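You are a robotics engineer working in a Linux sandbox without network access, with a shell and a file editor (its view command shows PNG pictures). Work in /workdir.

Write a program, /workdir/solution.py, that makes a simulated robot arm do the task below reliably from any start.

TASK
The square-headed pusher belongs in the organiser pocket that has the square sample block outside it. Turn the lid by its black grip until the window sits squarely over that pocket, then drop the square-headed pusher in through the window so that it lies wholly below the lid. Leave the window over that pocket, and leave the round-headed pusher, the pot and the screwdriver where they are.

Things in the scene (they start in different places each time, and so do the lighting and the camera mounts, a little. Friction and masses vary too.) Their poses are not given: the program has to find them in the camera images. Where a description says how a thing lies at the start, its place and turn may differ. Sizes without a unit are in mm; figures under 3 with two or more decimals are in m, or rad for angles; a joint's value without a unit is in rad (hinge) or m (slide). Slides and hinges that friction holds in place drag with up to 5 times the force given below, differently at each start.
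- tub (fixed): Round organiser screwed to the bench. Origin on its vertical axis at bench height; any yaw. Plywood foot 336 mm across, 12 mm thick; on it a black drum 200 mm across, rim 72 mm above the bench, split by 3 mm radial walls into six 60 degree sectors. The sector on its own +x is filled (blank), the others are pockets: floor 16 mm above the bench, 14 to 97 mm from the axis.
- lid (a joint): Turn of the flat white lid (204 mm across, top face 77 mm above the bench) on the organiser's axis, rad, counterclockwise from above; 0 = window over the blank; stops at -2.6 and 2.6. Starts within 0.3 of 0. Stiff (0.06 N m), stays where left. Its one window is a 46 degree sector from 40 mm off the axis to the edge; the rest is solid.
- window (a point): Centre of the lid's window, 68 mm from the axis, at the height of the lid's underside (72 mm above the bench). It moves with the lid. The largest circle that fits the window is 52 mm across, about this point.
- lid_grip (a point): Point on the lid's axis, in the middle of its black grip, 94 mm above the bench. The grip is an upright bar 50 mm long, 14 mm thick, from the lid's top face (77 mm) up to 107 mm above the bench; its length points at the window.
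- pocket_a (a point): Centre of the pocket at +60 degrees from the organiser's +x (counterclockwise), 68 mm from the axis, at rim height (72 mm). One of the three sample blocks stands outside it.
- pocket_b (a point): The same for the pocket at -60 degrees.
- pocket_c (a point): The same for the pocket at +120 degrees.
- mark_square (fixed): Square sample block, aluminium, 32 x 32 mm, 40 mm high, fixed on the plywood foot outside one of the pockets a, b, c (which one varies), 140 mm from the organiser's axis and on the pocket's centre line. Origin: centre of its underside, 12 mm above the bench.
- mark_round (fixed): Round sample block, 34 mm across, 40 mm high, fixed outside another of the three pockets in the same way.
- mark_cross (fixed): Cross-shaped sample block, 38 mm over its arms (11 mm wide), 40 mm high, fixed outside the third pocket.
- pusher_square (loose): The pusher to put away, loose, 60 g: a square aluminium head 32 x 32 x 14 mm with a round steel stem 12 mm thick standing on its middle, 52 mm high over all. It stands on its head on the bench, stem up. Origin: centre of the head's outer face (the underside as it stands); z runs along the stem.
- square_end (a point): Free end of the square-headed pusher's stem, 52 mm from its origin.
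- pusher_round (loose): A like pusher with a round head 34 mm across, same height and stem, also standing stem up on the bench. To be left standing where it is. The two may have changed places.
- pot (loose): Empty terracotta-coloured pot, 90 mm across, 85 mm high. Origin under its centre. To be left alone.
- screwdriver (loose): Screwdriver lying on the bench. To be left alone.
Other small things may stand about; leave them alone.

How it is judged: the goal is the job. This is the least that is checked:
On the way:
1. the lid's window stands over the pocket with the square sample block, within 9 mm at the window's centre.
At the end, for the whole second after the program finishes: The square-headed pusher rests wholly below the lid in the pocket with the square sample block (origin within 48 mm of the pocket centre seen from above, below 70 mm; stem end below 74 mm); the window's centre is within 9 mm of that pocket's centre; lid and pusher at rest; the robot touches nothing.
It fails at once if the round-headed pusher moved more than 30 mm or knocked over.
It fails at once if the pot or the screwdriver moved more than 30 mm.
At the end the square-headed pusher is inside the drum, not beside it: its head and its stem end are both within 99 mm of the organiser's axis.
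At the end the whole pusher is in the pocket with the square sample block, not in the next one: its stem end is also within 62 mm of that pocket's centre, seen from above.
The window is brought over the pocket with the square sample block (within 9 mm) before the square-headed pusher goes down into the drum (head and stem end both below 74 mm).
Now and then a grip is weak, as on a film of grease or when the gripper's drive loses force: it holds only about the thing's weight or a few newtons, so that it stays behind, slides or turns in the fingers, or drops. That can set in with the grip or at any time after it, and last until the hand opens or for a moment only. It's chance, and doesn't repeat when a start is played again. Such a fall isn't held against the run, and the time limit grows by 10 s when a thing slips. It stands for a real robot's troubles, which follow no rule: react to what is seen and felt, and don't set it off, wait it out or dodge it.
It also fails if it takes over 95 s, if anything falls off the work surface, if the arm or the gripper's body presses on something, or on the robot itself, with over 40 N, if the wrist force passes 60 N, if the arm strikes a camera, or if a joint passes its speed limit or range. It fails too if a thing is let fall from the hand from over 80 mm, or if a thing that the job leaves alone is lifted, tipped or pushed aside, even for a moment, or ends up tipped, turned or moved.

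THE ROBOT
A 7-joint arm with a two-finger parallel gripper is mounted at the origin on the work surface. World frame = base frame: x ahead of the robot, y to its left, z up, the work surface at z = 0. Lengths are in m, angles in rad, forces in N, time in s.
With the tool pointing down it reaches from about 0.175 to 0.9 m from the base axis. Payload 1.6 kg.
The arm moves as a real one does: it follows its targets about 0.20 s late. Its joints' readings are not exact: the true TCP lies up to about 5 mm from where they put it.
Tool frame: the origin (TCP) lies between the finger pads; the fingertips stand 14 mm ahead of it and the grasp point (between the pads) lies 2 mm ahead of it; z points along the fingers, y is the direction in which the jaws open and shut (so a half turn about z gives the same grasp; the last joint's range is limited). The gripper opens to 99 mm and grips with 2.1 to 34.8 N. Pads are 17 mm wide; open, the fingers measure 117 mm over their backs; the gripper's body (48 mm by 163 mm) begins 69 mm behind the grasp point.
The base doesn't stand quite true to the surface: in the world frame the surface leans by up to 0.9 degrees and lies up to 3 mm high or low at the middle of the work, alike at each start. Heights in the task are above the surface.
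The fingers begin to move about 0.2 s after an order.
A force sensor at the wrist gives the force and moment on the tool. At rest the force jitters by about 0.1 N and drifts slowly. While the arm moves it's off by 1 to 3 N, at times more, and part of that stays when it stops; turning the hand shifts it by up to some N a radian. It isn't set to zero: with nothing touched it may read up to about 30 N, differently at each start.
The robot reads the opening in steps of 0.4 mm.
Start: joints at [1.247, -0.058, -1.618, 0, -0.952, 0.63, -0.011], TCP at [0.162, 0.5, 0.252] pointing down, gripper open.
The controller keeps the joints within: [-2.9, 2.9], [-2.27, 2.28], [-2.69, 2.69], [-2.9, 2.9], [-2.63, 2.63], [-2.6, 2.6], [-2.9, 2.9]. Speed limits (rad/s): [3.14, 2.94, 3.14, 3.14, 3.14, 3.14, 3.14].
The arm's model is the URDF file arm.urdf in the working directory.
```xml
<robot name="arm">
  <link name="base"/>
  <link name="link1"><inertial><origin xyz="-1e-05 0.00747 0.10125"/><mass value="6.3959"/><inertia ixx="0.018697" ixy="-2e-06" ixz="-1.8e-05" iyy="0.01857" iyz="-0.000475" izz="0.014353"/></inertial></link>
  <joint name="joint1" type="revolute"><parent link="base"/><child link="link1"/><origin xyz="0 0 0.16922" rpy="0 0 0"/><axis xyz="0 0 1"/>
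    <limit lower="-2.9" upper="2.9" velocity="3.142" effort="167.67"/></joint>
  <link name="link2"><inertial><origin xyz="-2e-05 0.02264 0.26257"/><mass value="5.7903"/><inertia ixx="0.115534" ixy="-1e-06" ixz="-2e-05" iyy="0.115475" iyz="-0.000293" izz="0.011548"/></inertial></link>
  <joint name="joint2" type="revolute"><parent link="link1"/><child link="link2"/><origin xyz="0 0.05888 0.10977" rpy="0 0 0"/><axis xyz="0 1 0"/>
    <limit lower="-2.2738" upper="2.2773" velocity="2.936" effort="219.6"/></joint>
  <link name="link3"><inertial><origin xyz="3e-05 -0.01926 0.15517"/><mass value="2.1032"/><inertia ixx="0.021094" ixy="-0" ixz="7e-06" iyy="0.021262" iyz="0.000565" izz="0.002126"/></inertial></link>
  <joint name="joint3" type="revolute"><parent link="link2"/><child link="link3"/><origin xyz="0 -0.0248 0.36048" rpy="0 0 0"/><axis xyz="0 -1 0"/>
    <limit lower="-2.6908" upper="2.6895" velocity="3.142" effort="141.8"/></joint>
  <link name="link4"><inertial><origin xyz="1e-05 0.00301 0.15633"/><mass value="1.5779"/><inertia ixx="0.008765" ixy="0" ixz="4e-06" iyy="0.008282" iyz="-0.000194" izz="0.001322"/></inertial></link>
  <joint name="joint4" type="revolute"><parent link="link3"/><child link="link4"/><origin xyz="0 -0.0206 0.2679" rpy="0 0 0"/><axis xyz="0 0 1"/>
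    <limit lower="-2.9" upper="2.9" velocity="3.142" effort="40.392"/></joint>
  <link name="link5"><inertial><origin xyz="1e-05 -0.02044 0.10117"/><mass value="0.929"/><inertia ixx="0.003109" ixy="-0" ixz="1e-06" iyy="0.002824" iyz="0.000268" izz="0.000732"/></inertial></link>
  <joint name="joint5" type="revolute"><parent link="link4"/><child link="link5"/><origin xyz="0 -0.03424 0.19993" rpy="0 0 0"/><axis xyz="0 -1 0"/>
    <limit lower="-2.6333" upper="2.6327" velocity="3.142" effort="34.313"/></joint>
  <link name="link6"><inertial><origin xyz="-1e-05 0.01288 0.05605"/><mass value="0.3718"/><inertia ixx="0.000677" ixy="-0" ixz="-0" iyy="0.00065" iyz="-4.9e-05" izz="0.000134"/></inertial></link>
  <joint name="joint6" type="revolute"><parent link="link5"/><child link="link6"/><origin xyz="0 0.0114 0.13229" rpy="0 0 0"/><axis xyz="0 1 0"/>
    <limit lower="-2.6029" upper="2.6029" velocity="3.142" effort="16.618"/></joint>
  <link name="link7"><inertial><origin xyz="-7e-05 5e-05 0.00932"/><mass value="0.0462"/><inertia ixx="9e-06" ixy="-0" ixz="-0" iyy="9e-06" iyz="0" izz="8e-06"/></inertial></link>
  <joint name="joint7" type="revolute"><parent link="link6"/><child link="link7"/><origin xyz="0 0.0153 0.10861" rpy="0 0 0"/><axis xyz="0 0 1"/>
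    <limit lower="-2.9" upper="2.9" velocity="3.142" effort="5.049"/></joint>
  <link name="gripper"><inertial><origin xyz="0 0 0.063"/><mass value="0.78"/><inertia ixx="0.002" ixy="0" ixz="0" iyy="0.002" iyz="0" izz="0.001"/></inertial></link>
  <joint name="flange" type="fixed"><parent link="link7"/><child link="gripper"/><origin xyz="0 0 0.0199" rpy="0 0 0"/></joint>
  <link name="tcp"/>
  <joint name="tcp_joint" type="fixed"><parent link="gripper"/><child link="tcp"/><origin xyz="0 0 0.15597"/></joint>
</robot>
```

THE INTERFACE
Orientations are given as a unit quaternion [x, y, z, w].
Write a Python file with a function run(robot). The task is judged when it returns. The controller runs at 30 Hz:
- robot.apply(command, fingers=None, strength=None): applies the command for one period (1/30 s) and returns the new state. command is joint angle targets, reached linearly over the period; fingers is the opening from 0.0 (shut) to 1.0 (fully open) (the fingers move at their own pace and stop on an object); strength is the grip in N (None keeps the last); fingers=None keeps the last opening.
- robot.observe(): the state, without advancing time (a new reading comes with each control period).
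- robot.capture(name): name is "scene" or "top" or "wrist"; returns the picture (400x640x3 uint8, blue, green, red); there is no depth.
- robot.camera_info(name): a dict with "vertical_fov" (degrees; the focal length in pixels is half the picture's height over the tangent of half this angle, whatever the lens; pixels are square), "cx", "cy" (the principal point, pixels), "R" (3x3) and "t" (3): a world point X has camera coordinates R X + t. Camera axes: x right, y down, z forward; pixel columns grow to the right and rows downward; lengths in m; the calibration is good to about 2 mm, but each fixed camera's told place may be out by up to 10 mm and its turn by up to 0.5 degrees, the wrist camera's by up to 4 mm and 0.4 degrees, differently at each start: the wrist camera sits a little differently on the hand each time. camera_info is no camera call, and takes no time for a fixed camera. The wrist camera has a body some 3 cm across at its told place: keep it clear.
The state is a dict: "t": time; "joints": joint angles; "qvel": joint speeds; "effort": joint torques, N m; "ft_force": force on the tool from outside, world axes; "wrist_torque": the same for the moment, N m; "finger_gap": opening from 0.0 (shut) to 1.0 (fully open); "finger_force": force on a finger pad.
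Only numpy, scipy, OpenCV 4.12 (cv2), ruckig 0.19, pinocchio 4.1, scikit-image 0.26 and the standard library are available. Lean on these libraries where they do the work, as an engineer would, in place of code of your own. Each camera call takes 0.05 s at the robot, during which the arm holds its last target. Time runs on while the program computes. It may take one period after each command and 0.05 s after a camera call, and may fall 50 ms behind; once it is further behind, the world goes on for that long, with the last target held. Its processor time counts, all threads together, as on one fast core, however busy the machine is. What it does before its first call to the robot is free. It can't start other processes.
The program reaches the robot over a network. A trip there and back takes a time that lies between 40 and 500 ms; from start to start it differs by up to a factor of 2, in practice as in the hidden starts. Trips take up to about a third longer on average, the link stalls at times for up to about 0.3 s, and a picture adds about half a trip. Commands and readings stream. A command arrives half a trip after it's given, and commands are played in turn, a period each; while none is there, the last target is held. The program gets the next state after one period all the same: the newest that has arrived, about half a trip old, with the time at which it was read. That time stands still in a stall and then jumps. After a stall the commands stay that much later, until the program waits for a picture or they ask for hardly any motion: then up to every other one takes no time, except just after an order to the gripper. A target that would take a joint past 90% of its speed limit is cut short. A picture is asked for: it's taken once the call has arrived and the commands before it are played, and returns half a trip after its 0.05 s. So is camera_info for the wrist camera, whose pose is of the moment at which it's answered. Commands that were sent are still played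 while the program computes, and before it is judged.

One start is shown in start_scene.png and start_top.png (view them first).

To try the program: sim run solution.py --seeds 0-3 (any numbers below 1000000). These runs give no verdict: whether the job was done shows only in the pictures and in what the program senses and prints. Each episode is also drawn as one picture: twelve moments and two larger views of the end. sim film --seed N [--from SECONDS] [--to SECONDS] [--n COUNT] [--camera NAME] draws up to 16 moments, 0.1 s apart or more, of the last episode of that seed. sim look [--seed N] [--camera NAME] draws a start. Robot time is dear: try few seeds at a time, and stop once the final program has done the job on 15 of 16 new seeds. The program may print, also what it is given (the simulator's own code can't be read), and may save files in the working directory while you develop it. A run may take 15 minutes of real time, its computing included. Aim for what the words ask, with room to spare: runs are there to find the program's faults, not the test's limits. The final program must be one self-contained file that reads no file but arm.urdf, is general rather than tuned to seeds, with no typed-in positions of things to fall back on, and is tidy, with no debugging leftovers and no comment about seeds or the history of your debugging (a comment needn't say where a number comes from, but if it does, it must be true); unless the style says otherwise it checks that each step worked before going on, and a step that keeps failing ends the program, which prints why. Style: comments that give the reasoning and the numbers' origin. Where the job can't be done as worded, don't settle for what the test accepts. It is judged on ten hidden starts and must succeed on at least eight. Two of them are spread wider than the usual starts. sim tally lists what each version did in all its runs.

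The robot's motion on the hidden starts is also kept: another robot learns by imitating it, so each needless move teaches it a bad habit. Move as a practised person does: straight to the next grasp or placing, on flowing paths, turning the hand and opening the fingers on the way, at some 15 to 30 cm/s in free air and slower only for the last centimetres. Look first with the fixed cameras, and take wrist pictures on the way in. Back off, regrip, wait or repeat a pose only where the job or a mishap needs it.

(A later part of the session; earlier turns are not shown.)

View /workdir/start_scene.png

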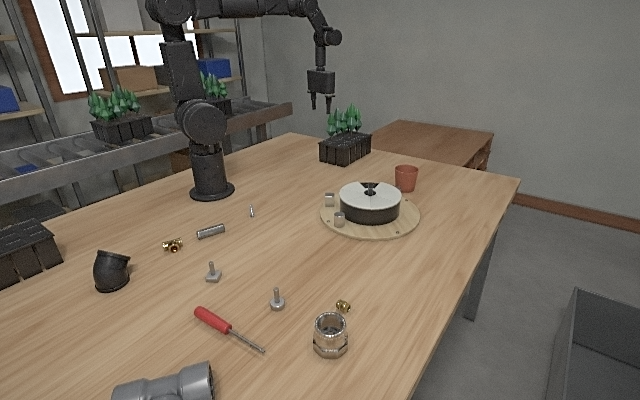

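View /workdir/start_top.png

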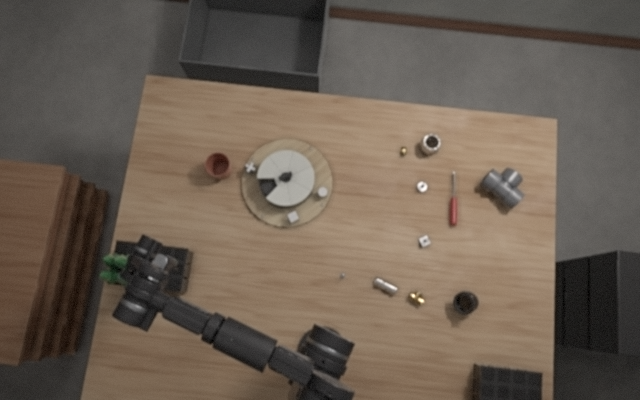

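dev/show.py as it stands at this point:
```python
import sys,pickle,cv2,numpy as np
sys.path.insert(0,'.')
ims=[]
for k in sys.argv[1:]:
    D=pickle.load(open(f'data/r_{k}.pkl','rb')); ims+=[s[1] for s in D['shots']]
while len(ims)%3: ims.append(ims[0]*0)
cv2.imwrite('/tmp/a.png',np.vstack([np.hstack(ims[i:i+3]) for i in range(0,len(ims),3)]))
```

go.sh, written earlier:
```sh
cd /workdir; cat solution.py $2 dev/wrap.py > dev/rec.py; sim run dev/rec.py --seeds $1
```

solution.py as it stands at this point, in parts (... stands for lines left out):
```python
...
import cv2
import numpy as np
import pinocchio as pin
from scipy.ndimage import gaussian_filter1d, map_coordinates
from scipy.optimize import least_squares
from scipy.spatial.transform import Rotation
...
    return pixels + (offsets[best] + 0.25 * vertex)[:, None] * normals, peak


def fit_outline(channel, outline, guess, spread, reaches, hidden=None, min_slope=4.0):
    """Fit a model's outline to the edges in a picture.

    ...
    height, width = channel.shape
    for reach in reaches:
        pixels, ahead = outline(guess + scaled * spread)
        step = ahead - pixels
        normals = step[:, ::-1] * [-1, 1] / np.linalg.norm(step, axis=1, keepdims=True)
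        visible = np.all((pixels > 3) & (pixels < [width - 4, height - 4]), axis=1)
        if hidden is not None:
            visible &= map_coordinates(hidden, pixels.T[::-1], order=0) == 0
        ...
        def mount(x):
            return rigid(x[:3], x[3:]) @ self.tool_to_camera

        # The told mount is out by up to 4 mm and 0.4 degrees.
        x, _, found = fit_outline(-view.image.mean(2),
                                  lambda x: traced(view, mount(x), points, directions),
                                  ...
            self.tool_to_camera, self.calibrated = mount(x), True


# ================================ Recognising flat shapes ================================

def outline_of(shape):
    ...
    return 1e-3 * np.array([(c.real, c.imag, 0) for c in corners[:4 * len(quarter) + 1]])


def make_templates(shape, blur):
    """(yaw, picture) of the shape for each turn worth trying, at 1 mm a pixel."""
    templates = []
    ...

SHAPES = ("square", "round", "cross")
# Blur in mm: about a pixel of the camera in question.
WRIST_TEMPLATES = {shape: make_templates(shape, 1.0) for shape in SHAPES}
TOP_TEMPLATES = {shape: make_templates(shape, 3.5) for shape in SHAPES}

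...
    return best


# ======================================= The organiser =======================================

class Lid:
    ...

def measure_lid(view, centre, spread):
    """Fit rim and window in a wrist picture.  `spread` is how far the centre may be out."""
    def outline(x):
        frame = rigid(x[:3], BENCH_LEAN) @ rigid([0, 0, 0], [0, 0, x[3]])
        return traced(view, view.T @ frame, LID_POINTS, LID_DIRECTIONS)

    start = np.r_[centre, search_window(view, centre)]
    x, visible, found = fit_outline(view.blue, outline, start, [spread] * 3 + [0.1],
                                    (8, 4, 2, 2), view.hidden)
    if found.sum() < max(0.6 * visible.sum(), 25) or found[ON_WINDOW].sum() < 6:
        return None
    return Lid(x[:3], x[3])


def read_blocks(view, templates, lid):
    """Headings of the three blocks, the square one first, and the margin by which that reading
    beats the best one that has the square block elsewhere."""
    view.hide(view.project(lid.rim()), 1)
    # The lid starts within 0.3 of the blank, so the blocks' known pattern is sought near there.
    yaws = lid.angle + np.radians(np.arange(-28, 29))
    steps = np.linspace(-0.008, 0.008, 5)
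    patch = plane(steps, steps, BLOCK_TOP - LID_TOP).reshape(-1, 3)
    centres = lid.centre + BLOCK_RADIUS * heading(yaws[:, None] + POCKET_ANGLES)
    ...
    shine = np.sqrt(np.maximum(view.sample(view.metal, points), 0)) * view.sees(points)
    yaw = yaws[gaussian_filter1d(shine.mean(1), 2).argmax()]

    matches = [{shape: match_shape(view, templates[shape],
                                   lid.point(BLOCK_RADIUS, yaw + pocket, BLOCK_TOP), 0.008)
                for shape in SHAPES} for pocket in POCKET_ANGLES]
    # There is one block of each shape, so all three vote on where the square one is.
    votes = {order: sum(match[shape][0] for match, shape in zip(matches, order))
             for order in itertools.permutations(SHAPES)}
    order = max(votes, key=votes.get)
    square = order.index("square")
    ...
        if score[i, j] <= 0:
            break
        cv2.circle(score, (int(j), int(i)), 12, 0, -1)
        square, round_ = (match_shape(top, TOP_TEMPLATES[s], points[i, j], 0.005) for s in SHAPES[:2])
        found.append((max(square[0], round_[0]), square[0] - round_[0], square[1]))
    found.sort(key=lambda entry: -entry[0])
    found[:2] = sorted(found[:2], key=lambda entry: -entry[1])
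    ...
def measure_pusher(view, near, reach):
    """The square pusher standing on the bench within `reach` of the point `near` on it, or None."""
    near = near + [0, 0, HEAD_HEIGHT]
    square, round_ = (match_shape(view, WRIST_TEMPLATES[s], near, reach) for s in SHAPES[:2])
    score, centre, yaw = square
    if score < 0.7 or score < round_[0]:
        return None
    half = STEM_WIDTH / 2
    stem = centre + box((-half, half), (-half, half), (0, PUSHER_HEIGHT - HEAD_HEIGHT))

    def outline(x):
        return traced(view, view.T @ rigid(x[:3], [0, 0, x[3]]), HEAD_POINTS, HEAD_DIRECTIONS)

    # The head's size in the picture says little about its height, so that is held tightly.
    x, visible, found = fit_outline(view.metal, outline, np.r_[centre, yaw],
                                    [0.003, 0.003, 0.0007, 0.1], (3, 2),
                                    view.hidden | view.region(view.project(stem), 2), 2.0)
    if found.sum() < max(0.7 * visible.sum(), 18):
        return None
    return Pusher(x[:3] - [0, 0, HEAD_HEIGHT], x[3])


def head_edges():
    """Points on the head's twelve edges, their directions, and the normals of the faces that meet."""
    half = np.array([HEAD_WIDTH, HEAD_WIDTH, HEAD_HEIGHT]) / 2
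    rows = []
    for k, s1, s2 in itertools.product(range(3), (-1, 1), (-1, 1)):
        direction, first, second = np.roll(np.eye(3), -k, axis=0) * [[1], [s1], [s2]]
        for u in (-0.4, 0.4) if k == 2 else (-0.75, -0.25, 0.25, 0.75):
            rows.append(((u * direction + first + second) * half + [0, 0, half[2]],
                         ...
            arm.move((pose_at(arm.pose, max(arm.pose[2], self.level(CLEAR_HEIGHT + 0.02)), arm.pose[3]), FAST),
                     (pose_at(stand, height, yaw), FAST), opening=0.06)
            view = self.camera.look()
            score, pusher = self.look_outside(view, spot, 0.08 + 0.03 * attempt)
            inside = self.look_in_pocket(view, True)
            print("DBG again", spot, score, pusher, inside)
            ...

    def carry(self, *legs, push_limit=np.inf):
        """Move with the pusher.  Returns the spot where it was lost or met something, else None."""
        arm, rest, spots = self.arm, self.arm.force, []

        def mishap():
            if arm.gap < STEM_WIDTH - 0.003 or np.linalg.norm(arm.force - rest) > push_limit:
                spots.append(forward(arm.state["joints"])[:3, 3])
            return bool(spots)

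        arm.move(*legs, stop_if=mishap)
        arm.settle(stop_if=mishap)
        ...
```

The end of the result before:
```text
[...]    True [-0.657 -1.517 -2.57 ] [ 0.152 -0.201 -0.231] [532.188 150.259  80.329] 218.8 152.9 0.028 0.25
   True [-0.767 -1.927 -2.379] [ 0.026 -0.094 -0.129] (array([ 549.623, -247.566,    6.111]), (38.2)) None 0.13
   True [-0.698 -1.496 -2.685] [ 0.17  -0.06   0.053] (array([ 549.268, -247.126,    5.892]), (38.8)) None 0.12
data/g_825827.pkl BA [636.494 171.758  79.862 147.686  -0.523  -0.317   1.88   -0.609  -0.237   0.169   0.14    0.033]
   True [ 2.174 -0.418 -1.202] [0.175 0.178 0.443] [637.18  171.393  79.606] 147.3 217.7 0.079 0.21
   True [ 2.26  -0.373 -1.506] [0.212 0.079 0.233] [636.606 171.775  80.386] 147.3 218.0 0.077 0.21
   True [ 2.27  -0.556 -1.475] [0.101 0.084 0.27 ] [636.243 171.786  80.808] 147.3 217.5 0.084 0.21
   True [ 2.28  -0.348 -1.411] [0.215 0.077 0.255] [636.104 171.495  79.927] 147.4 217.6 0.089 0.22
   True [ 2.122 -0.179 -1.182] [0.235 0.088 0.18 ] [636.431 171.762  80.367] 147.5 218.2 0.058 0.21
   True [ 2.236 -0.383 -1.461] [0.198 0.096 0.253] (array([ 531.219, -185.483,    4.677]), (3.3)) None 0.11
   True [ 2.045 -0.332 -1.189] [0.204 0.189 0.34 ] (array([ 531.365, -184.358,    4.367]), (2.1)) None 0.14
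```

```bash
cd /workdir; cat > dev/prof.py <<'E'
import sys,pickle,glob,time,cProfile,pstats; sys.path.insert(0,'.')
from solution import *
D=pickle.load(open(sorted(glob.glob('data/p_*'))[0],'rb'))
def f():
    top=View(*D['top']); c=search_lid(top, np.arange(0.15, .95, 0.003), np.arange(-0.7, 0.7, 0.003)); lid=Lid(c,search_window(top,c)); read_blocks(top,TOP_TEMPLATES,lid); list_pushers(top,lid)
for i in range(2):
    t=time.process_time(); t1=time.time(); cProfile.run('f()','/tmp/p'); print(time.process_time()-t,time.time()-t1); pstats.Stats('/tmp/p').sort_stats('tottime').print_stats(6)
E
python3 dev/prof.py | grep -v '^$'; bash dev/go.sh 3-6 dev/hook_drop.py
```

```text
0.5481782900000001 0.5487580299377441
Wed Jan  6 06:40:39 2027    /tmp/p
         2807 function calls (2806 primitive calls) in 0.545 seconds
   Ordered by: internal time
   List reduced from 152 to 6 due to restriction <6>
   ncalls  tottime  percall  cumtime  percall filename:lineno(function)
      153    0.338    0.002    0.338    0.002 {matchTemplate}
        3    0.090    0.030    0.090    0.030 {filter2D}
        1    0.037    0.037    0.037    0.037 {built-in method numpy.ascontiguousarray}
      111    0.017    0.000    0.017    0.000 {method 'reshape' of 'numpy.ndarray' objects}
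       50    0.016    0.000    0.020    0.000 /workdir/solution.py:253(project)
        1    0.007    0.007    0.264    0.264 /workdir/solution.py:570(list_pushers)
0.5946958529999999 0.5974724292755127
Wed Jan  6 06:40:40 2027    /tmp/p
         2807 function calls (2806 primitive calls) in 0.597 seconds
   Ordered by: internal time
   List reduced from 152 to 6 due to restriction <6>
   ncalls  tottime  percall  cumtime  percall filename:lineno(function)
      153    0.387    0.003    0.387    0.003 {matchTemplate}
        3    0.144    0.048    0.144    0.048 {filter2D}
       50    0.018    0.000    0.023    0.000 /workdir/solution.py:253(project)
        1    0.009    0.009    0.373    0.373 /workdir/solution.py:570(list_pushers)
       49    0.007    0.000    0.007    0.000 {remap}
       50    0.005    0.000    0.005    0.000 {transform}
seed 3: ran (28.47 s, 1.88 s of it while the program computed)
  peaks (forces smoothed over 0.04 s; joint_speed as a share of its limit): {'wrist_N': 14.13, 'joint_speed': 0.46}
  printed:
    DBG blocks 0.09817832708358765 [ 2.31853146  1.27133391 -0.8230612 ] [ 2.31603843  1.26884087 -0.82555423]
    HOOK drop at 0.19
    the pusher did not come along or slipped out; looking for it
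    DBG again [0.47614231 0.038798   0.17568867] 0.4080318264487322 Pusher(place=array([ 0.49354231, -0.021402  ,  0.01584576]), yaw=np.float64(1.4398966328953218), lying=True) 0.3153238478918616
    DBG again [0.47614231 0.038798   0.17568867] 0.7060747625494678 Pusher(place=array([ 0.48994231, -0.059402  ,  0.01607859]), yaw=np.float64(-0.17016960206944712), lying=False) 0.12786609651218442
    DBG hand 0.7128927930492984 [-0.00285     0.0002     -0.035       0.07853982]
    DBG pocket 0.6419912465770584
    done: the pusher is in the square block's pocket, with the window over it
    key 271170 t 26.7 lid err 0.67 lid [0.4915 0.0923 0.0799] Fmax [ 3.4  7.4 13.4] pics 8
seed 4: ran (29.64 s, 1.85 s of it while the program computed)
  peaks (forces smoothed over 0.04 s; joint_speed as a share of its limit): {'wrist_N': 7.51, 'joint_speed': 0.54}
  printed:
    DBG blocks 0.10093671083450317 [4.62829108 2.53389598 5.67548863] [4.61162736 2.51723226 5.65882491]
    HOOK drop at 0.13
    the pusher did not come along or slipped out; looking for it
    DBG again [ 0.52314766 -0.02855551  0.17639411] 0.38972653317907713 Pusher(place=array([ 0.47714766, -0.09575551,  0.00395614]), yaw=np.float64(2.5787239698216218), lying=True) 0.3591864523924523
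    DBG again [ 0.52314766 -0.02855551  0.17639411] 0.679941788934547 Pusher(place=array([ 0.51694766, -0.12195551,  0.00438025]), yaw=np.float64(5.707226654021457), lying=True) 0.20408017952539503
    DBG pocket 0.6644927963635585
    done: the pusher is in the square block's pocket, with the window over it
    key 301317 t 27.9 lid err -0.01 lid [0.52   0.1149 0.0796] Fmax [6.3 6.1 6.7] pics 7
seed 5: ran (9.78 s, 0.96 s of it while the program computed)
  peaks (forces smoothed over 0.04 s; joint_speed as a share of its limit): {'wrist_N': 0.69, 'joint_speed': 0.34}
  printed:
    stopped: the wrist camera cannot make out the lid and the square block
    key 826896 t 7.9 lid err -60.0 lid [0.519 0.209 0.077] Fmax [4.5 9.7 4.1] pics 5
seed 6: ran (27.1 s, 1.52 s of it while the program computed)
  peaks (forces smoothed over 0.04 s; joint_speed as a share of its limit): {'wrist_N': 7.42, 'joint_speed': 0.49}
  printed:
    DBG blocks 0.11996173858642578 [4.9414853  8.08307795 7.0358804 ] [4.93856218 8.08015483 7.03295728]
    HOOK drop at 0.19
    the pusher did not come along or slipped out; looking for it
    DBG again [ 0.50112813 -0.03071289  0.17466502] 0.7798645589349285 Pusher(place=array([ 0.49252813, -0.07731289,  0.00505947]), yaw=np.float64(0.09162978572970229), lying=False) 0.0
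    DBG hand 0.6703504446987758 [ 0.0006      0.0008     -0.015      -0.03926991]
    DBG pocket 0.7405118737327657
    done: the pusher is in the square block's pocket, with the window over it
    key 240598 t 25.4 lid err -0.17 lid [0.4528 0.1956 0.0798] Fmax [7.3 9.2 8.3] pics 7
seed 3 drawn, picture: /workdir/pics/film_25_3.png
seed 4 drawn, picture: /workdir/pics/film_25_4.png
seed 5 drawn, picture: /workdir/pics/film_25_5.png
seed 6 drawn, picture: /workdir/pics/film_25_6.png
4 run
```

```bash
cd /workdir; python3 dev/show.py 271170 301317; cp /tmp/a.png /tmp/b.png; python3 dev/show.py 826896
```

View /tmp/b.png

View /tmp/a.png

View /workdir/pics/film_25_4.png

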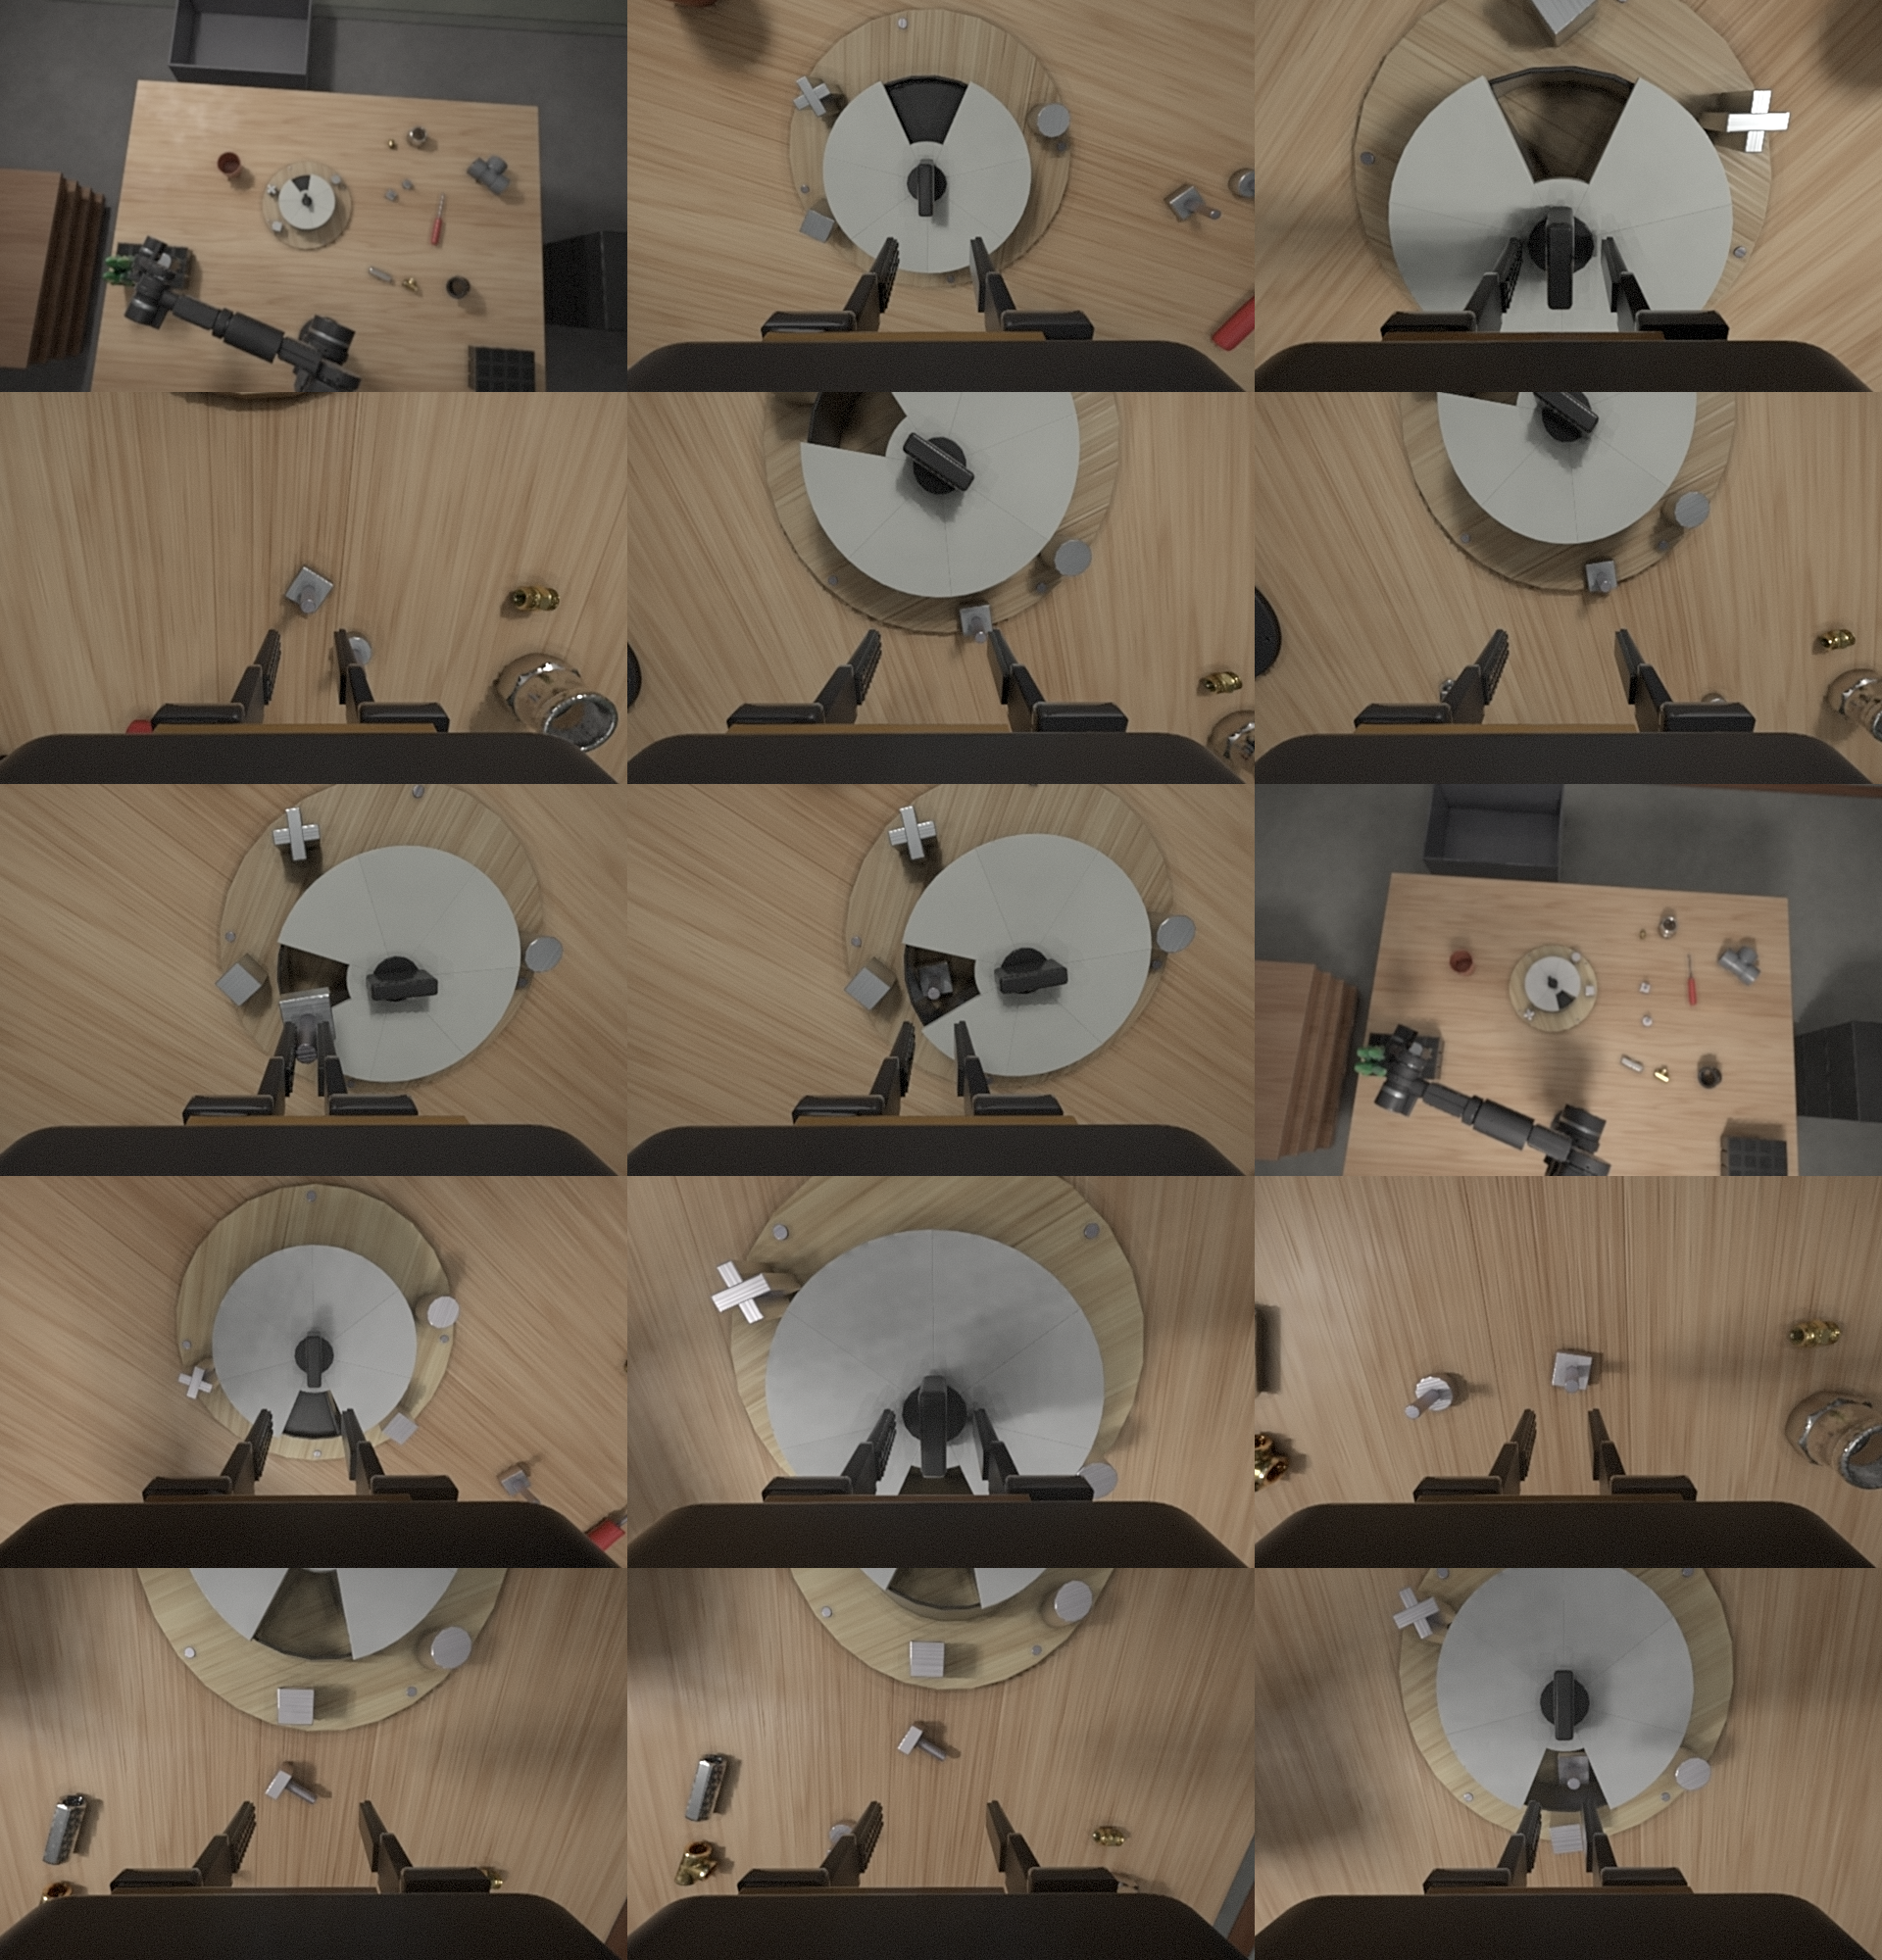

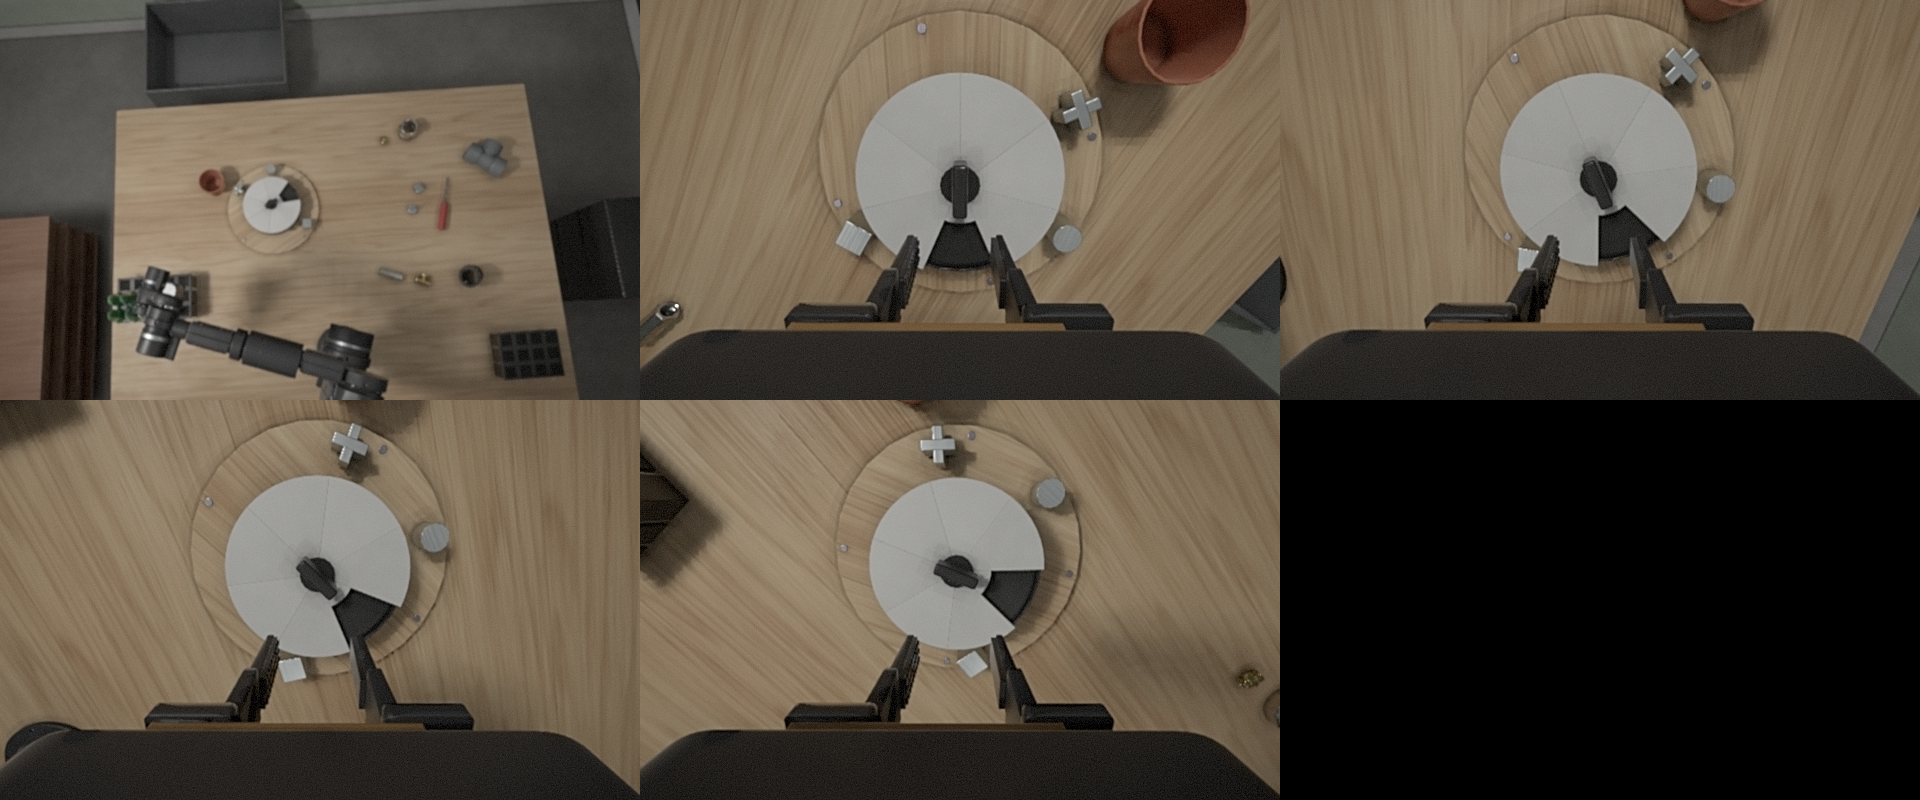

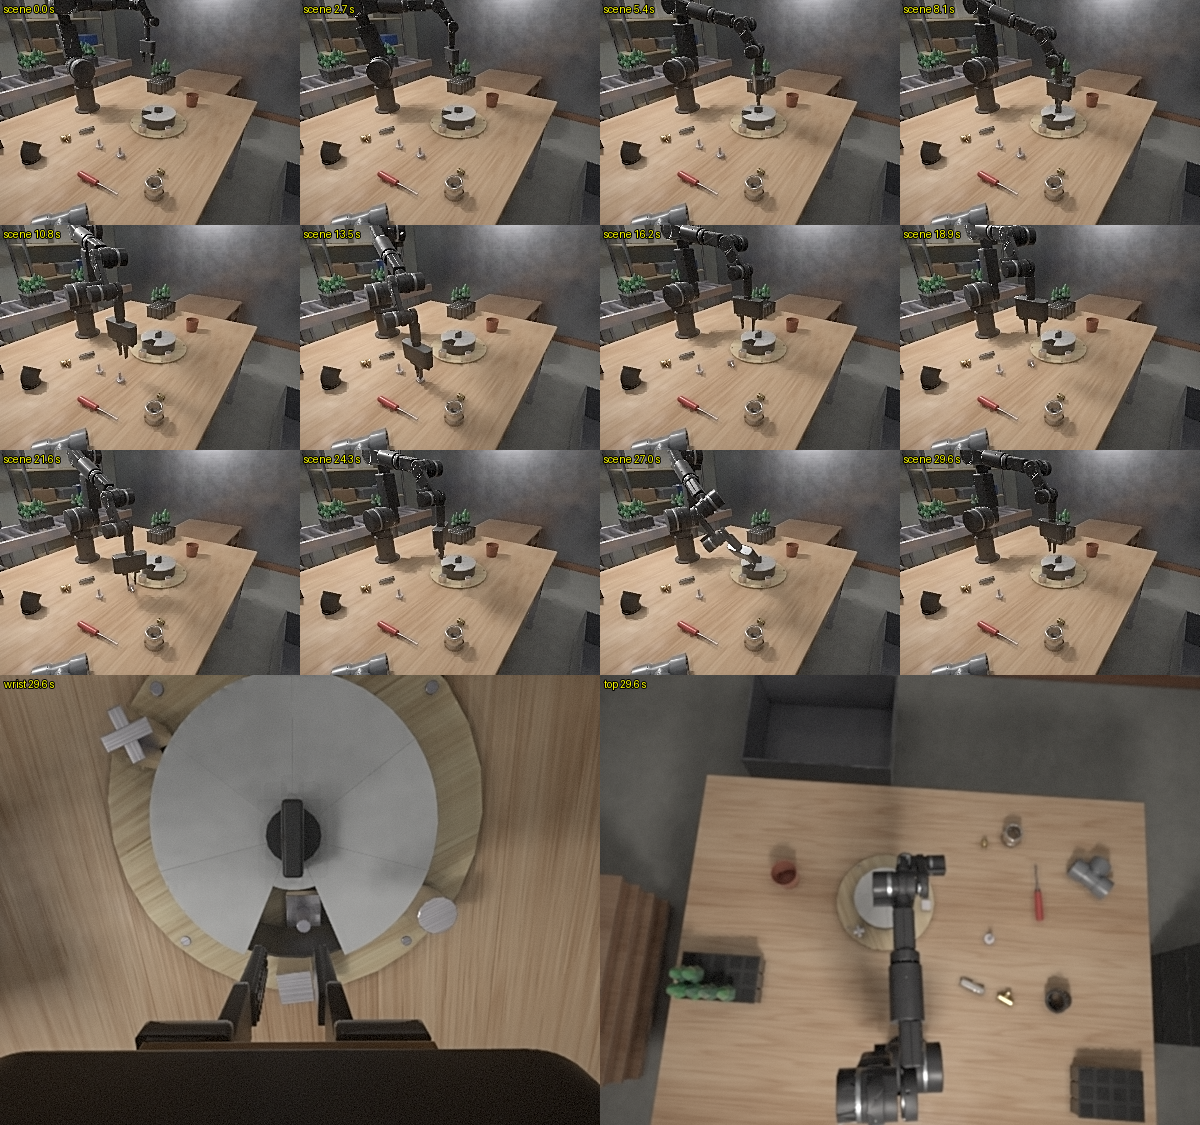

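```bash
cd /workdir; python3 - <<'E'
s=open('solution.py').read()
a=s.index("        # The told mount is out by up to 4 mm"); b=s.index("# ================================ Recognising")
s=s[:a]+'''        def outline(x):
            return traced(view, mount(x), points, directions)

        # The told mount is out by up to 4 mm and 0.4 degrees, which moves the nearest edges by
        # 15 pixels.  So first try shifts for the one that best has dark inside and light outside.
        shifts = 1e-3 * box(np.arange(-5, 5.1, 0.5), np.arange(-5, 5.1, 0.5), np.arange(-4, 4.1))
        pixels = view.project(transform(self.tool_to_camera, points) + shifts[:, None], np.eye(4))
        light = np.log(cv2.GaussianBlur(view.image.mean(2), (0, 0), 1.0) + 20)
        across = 1.5 * right_of(*outline(np.zeros(6)))
        outside, inside = (cv2.remap(light, np.float32(pixels + side * across), None, cv2.INTER_LINEAR)
                           for side in (1, -1))
        shift = shifts[np.minimum(outside - inside, 0.6).sum(1).argmax()]
        x, _, found = fit_outline(-view.image.mean(2), outline, np.r_[shift, 0, 0, 0],
                                  [0.002] * 3 + [0.003] * 3, (3, 2, 2))
        if found.mean() > 0.6:
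            self.tool_to_camera, self.calibrated = mount(x), True


'''+s[b:]
s=s.replace('''        step = ahead - pixels
        normals = step[:, ::-1] * [-1, 1] / np.linalg.norm(step, axis=1, keepdims=True)
''','''        normals = right_of(pixels, ahead)
''').replace('''def fit_outline(''','''def right_of(pixels, ahead):
    """Unit normals on the right of the steps from `pixels` to `ahead`, as the picture is seen."""
    step = ahead - pixels
    return step[:, ::-1] * [-1, 1] / np.linalg.norm(step, axis=1, keepdims=True)


def fit_outline(''')
a=s.index("def make_templates"); b=s.index("# ======================================= The organiser")
s=s[:a]+'''class ShapeMatcher:
    """Tells square, round and cross-shaped metal top faces apart, by correlating templates with the
    picture redrawn on the faces' plane at 1 mm a pixel."""
    HALF = 26  # half a template's width: the largest shape and a margin of background

    def __init__(self, blur):
        """`blur` in mm: about a pixel of the camera in question."""
        turns = np.radians(np.arange(0, 90, 7.5))
        self.kinds = [("round", 0.0)] + [(shape, yaw) for shape in ("square", "cross") for yaw in turns]
        size, pictures = 2 * self.HALF + 1, []
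        for shape, yaw in self.kinds:
            corners = transform(rigid([0, 0, 0], [0, 0, yaw]), outline_of(shape))
            fine = np.zeros((size * 8, size * 8), np.float32)
            cv2.fillPoly(fine, [np.round(corners[:, 1::-1] * 8000 + size * 4 - 0.5).astype(np.int32)], 1)
            picture = cv2.resize(fine, (size, size), interpolation=cv2.INTER_AREA)
            pictures.append(cv2.GaussianBlur(picture, (0, 0), blur).ravel())
        self.templates = np.column_stack(pictures)

    def match(self, view, near, reach):
        """Each shape's best fit within `reach` of a point: {shape: (correlation, centre, yaw)}."""
        n, size = round(reach * 1000), 2 * self.HALF + 1
        steps = np.arange(-self.HALF - n, self.HALF + n + 1) * 1e-3
        points = plane(near[0] + steps, near[1] + steps, near[2])
        centres = points[self.HALF:-self.HALF, self.HALF:-self.HALF].reshape(-1, 3)
        # Hidden pixels are left out of the correlation: they speak neither for nor against.
        seen = np.float32(view.sees(points))
        patch = np.maximum(view.sample(view.metal, points), 0) * seen
        w, p = (sliding_window_view(a, (size, size)).reshape(len(centres), -1) for a in (seen, patch))
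        count, total, t = w.sum(1, keepdims=True) + 1e-6, p.sum(1, keepdims=True), self.templates
        shown = w @ t
        spread = np.einsum("ij,ij->i", p, p)[:, None] - total ** 2 / count
        scores = (p @ t - total * shown / count) / np.sqrt(
            np.maximum(spread, 1) * np.maximum(w @ t ** 2 - shown ** 2 / count, 1))
        scores[shown < 0.5 * t.sum(0)] = 0
        best = {}
        for k in np.argsort(scores.max(0)):
            shape, yaw = self.kinds[k]
            best[shape] = (scores[:, k].max(), centres[scores[:, k].argmax()], yaw)
        return best


WRIST_SHAPES, TOP_SHAPES = ShapeMatcher(1.0), ShapeMatcher(3.5)


'''+s[b:]
s=s.replace("from scipy.ndimage","from numpy.lib.stride_tricks import sliding_window_view\nfrom scipy.ndimage")
s=s.replace('''    matches = [{shape: match_shape(view, templates[shape],
                                   lid.point(BLOCK_RADIUS, yaw + pocket, BLOCK_TOP), 0.008)
                for shape in SHAPES} for pocket in POCKET_ANGLES]''','''    matches = [shapes.match(view, lid.point(BLOCK_RADIUS, yaw + pocket, BLOCK_TOP), 0.008)
               for pocket in POCKET_ANGLES]''').replace("def read_blocks(view, templates, lid)","def read_blocks(view, shapes, lid)").replace("itertools.permutations(SHAPES)",'itertools.permutations(("square", "round", "cross"))')
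s=s.replace('''        square, round_ = (match_shape(top, TOP_TEMPLATES[s], points[i, j], 0.005) for s in SHAPES[:2])
''','''        fits = TOP_SHAPES.match(top, points[i, j], 0.005)
        square, round_ = fits["square"], fits["round"]
''').replace('''    square, round_ = (match_shape(view, WRIST_TEMPLATES[s], near, reach) for s in SHAPES[:2])
    score, centre, yaw = square
    if score < 0.7 or score < round_[0]:''','''    fits = WRIST_SHAPES.match(view, near, reach)
    score, centre, yaw = fits["square"]
    if score < 0.7 or score < fits["round"][0]:''').replace("TOP_TEMPLATES","TOP_SHAPES").replace("WRIST_TEMPLATES","WRIST_SHAPES")
s=s.replace('''        arm, rest, spots = self.arm, self.arm.force, []

        def mishap():
            if arm.gap < STEM_WIDTH - 0.003 or np.linalg.norm(arm.force - rest) > push_limit:
                spots.append(forward(arm.state["joints"])[:3, 3])
            return bool(spots)
''','''        arm, rest, trail, spots = self.arm, self.arm.force, [], []

        def mishap():
            trail.append(forward(arm.state["joints"])[:3, 3])
            if arm.gap < STEM_WIDTH - 0.003 or np.linalg.norm(arm.force - rest) > push_limit:
                # A stem takes some time to slide out, so it lands short of where the gap shows it.
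                spots.append(trail[max(len(trail) - 5, 0)])
            return bool(spots)
''').replace("0.08 + 0.03 * attempt","0.1 + 0.03 * attempt")
open('solution.py','w').write(s)
E
sed -i 's/_TEMPLATES/_SHAPES/g' dev/off.py dev/prof.py; python3 dev/off.py | sed 's/np.float64//g'
cat > dev/off2.py <<'E'
import sys,pickle,glob,time; sys.path.insert(0,'.')
from solution import *
import solution as S
np.set_printoptions(precision=3,suppress=True,linewidth=200)
class R:
    def camera_info(s,n): return s.info
    def observe(s): return s.st
    def capture(s,n): return s.img
def cam_for(D):
    r=R(); r.info,r.st=D['infos']['wrist']; a=Arm(r); a.settle=lambda:0; return r,WristCamera(a)
of=S.fit_outline
def spy(*a,**k):
    o=of(*a,**k); spy.last=o; return o
S.fit_outline=spy
if __name__=='__main__':
  for p in sorted(glob.glob('data/r_*')):
    D=pickle.load(open(p,'rb')); r,cam=cam_for(D); T0=cam.tool_to_camera; _,r.img,r.st=D['shots'][1]; t=time.process_time(); v=cam.look(); f=spy.last[2].mean()
    E=T0@np.linalg.inv(cam.tool_to_camera); st=np.arange(-.165,.165,.003); c=search_lid(v,D['lid'][0][0]+st,D['lid'][0][1]+st); lid=measure_lid(v,c,.004); fl=spy.last
    pk,m=read_blocks(v,WRIST_SHAPES,lid); t=time.process_time()-t
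    sc=[[round(float(WRIST_SHAPES.match(v,lid.point(.14,a,.052),.008)[k][0]),2) for k in('square','round','cross')] for a in pk]
    print(p,round(f,2),E[:3,3]*1e3,pin.log3(E[:3,:3])*57.3,lid.centre*1e3,fl[2].sum(),fl[1].sum(),round(np.degrees(wrap(pk[0]-D['pocket'])),1),round(m,3),sc,round(t,2))
E
python3 dev/off2.py
```

```text
data/p_225796.pkl [0.554 0.098 0.077] 258 12 0.03 [ 0.438 -0.185  0.546 -0.259  0.272 -0.045  0.247 -0.224] 0.64
data/p_240598.pkl [0.449 0.188 0.077] 333 283 0.033 [ 0.548 -0.292  0.496 -0.231  0.255 -0.185  0.243 -0.225] 0.74
data/p_271170.pkl [0.491 0.08  0.077] 18 132 0.031 [ 0.553 -0.237  0.6   -0.297  0.245 -0.227  0.261 -0.184] 0.56
data/p_301316.pkl [0.557 0.101 0.077] 226 178 0.015 [ 0.54  -0.245  0.477 -0.255  0.194  0.538  0.24  -0.215] 0.65
data/p_301317.pkl [0.512 0.113 0.077] 219 265 0.038 [ 0.53  -0.237  0.402 -0.248  0.756 -0.316  0.232 -0.213] 0.62
data/p_440530.pkl [0.5   0.218 0.077] 223 332 0.028 [ 0.337 -0.256  0.593 -0.274  0.233 -0.207  0.757 -0.321] 0.72
data/p_523924.pkl [0.599 0.059 0.077] 179 118 0.02 [ 0.581 -0.205  0.419 -0.221  0.275 -0.039  0.247 -0.218] 0.67
data/p_611478.pkl [0.545 0.176 0.077] 116 52 0.031 [ 0.485 -0.163  0.446 -0.219  0.242 -0.226  0.644  0.303] 0.65
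data/p_642151.pkl [0.596 0.074 0.077] 281 331 0.013 [ 0.655 -0.217  0.507 -0.229  0.265  0.537  0.255 -0.214] 0.63
data/p_708294.pkl [0.557 0.026 0.077] 103 155 0.028 [ 0.428 -0.179  0.663 -0.165  0.253 -0.217  0.263  0.529] 0.61
data/p_767002.pkl [0.542 0.188 0.077] 281 325 0.03 [ 0.471 -0.29   0.664 -0.191  0.689  0.255  0.569 -0.422] 0.54
data/p_776523.pkl [0.548 0.152 0.077] 219 151 0.022 [ 0.561 -0.249  0.669 -0.177  0.269 -0.175  0.255 -0.217] 0.64
data/p_825827.pkl [0.632 0.185 0.077] 149 217 0.015 [ 0.521 -0.167  0.635 -0.142  0.761 -0.286  0.235 -0.199] 0.65
data/p_826896.pkl [0.518 0.209 0.077] 299 239 0.025 [ 0.555 -0.335  0.476 -0.301  0.239 -0.219  0.254 -0.179] 0.66
data/g_271170.pkl BA [492.033  92.578  80.743  17.667  -0.527  -0.173  -0.75    1.225   0.462   0.18    0.156   0.057]
   True [-0.66   0.934  0.277] [0.178 0.143 0.358] [492.379  92.321  80.037] 17.5 132.3 0.065 0.64
   True [-0.922  0.769  0.479] [ 0.104  0.095 -0.059] [491.756  93.004  80.135] 17.6 132.6 0.105 0.35
   True [-0.823  1.171  0.127] [0.27  0.146 0.161] [492.201  92.015  80.284] 17.8 76.4 0.025 0.29
   True [-0.83   1.039  0.51 ] [0.351 0.098 0.013] [492.076  91.858  79.065] 17.9 75.3 0.0 0.29
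   True [-0.63   1.184  0.474] [0.261 0.02  0.091] [492.2    92.948  80.169] 17.8 132.5 0.056 0.24
   True [-0.704  0.727  0.506] [0.092 0.173 0.372] (array([ 552.519, -224.338,    5.408]), (60.2)) None 2.07
   True [-0.802  1.093  0.205] [0.22  0.145 0.2  ] (array([ 553.282, -223.799,    5.234]), (59.3)) None 2.87
data/g_523924.pkl BA [589.58   62.314  81.145 180.455  -0.356  -0.291  -2.847  -1.17   -0.389   0.153   0.408   0.172]
   True [-2.113 -1.504 -0.626] [0.079 0.23  0.253] [589.413  61.714  80.273] 180.4 118.9 0.121 0.29
   True [-2.059 -0.954 -1.301] [0.291 0.201 0.263] [590.204  62.73   81.177] 179.9 118.9 0.132 0.29
   True [-1.914 -1.118 -1.349] [0.241 0.149 0.222] [590.073  61.777  81.354] 180.1 118.9 0.072 0.25
   True [-2.239 -1.142 -1.078] [0.264 0.208 0.006] [589.591  61.874  80.483] 180.6 119.4 0.074 0.24
   True [-2.002 -0.746 -0.823] [0.348 0.181 0.246] [589.853  62.542  80.944] 180.5 238.5 0.0 0.37
   True [-2.009 -1.065 -1.355] [0.247 0.187 0.258] (array([ 578.183, -202.284,    5.527]), (72.4)) None 0.88
   True [-2.103 -1.531 -0.932] [0.087 0.264 0.403] (array([ 577.829, -201.654,    5.197]), (72.2)) None 0.59
data/g_776523.pkl BA [532.039 150.131  78.501 218.327  -0.307  -0.442  -1.234  -1.986  -0.582   0.1    -0.027   0.014]
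   True [-0.941 -1.727 -2.693] [0.11  0.063 0.009] [532.898 150.165  79.42 ] 218.3 152.3 0.103 0.37
   True [-0.878 -1.676 -2.844] [ 0.135 -0.09  -0.233] [532.516 150.294  80.013] 218.7 152.3 0.097 0.32
   True [-0.805 -1.435 -3.067] [ 0.237 -0.058 -0.117] [532.027 149.24   80.242] 218.2 152.2 0.111 0.38
   True [-0.898 -1.717 -3.108] [0.164 0.058 0.093] [531.384 149.363  79.583] 218.1 152.1 0.102 0.4
   True [-0.702 -1.529 -2.602] [ 0.147 -0.186 -0.236] [532.194 150.235  80.359] 218.8 152.8 0.072 0.23
   True [-0.716 -2.005 -2.526] [ 0.005 -0.105 -0.122] (array([ 549.63 , -247.609,    6.059]), (38.0)) None 0.72
   True [-0.719 -1.614 -2.86 ] [ 0.14  -0.048  0.05 ] (array([ 549.24 , -247.141,    5.933]), (38.7)) None 0.51
data/g_825827.pkl BA [636.494 171.758  79.862 147.686  -0.523  -0.317   1.88   -0.609  -0.237   0.169   0.14    0.033]
   True [ 2.225 -0.452 -1.238] [0.164 0.159 0.451] [637.13  171.361  79.651] 147.2 217.6 0.087 0.33
   True [ 2.308 -0.425 -1.572] [0.196 0.061 0.239] [636.585 171.816  80.458] 147.3 217.6 0.063 0.31
   True [ 2.325 -0.566 -1.479] [0.097 0.063 0.278] [636.289 171.806  80.822] 147.3 217.6 0.093 0.32
   True [ 2.332 -0.351 -1.413] [0.213 0.057 0.262] [636.136 171.506  79.937] 147.4 217.6 0.089 0.32
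   True [ 2.188 -0.183 -1.192] [0.234 0.066 0.188] [636.423 171.789  80.373] 147.5 218.2 0.057 0.32
   True [ 2.295 -0.423 -1.513] [0.186 0.075 0.263] (array([ 531.211, -185.438,    4.685]), (3.3)) None 0.47
   True [ 2.107 -0.392 -1.272] [0.188 0.168 0.352] (array([ 531.391, -184.356,    4.375]), (2.1)) None 0.5
data/r_240598.pkl 0.88 [-1.847  0.207  1.038] [ 0.155  0.036 -0.059] [453.052 195.239  80.158] 116 116 0.0 0.13 [[0.98, 0.91, 0.84], [0.91, 0.97, 0.77], [0.85, 0.78, 0.96]] 0.16
data/r_271170.pkl 0.92 [-0.926  0.7    0.474] [ 0.088  0.088 -0.113] [492.415  92.917  80.714] 128 128 0.0 0.105 [[0.96, 0.93, 0.85], [0.83, 0.77, 0.97], [0.9, 0.98, 0.76]] 0.24
data/r_301317.pkl 0.86 [-0.55   2.481 -3.498] [0.063 0.122 0.305] [520.125 114.211  79.281] 117 118 0.0 0.107 [[0.96, 0.92, 0.84], [0.84, 0.78, 0.98], [0.89, 0.96, 0.75]] 0.26
data/r_523924.pkl 0.95 [-2.136 -0.919 -1.351] [0.309 0.231 0.252] [590.644  62.43   81.577] 122 122 0.2 0.134 [[0.99, 0.92, 0.84], [0.8, 0.74, 0.97], [0.9, 0.97, 0.76]] 0.3
data/r_776523.pkl 0.94 [-0.915 -1.726 -2.746] [ 0.106 -0.137 -0.412] [532.411 150.256  80.166] 119 119 0.1 0.098 [[0.97, 0.93, 0.85], [0.9, 0.96, 0.77], [0.84, 0.79, 0.95]] 0.3
data/r_825827.pkl 0.92 [ 2.294 -0.494 -1.122] [0.151 0.143 0.439] [636.51  171.208  80.335] 121 121 0.0 0.107 [[0.95, 0.91, 0.83], [0.83, 0.79, 0.97], [0.91, 0.97, 0.76]] 0.32
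data/r_826896.pkl 0.91 [-1.362  3.82  -1.308] [-0.053  0.059  0.172] [519.891 212.246  78.996] 120 120 -0.3 0.129 [[0.98, 0.92, 0.84], [0.83, 0.77, 0.96], [0.91, 0.98, 0.77]] 0.42
```

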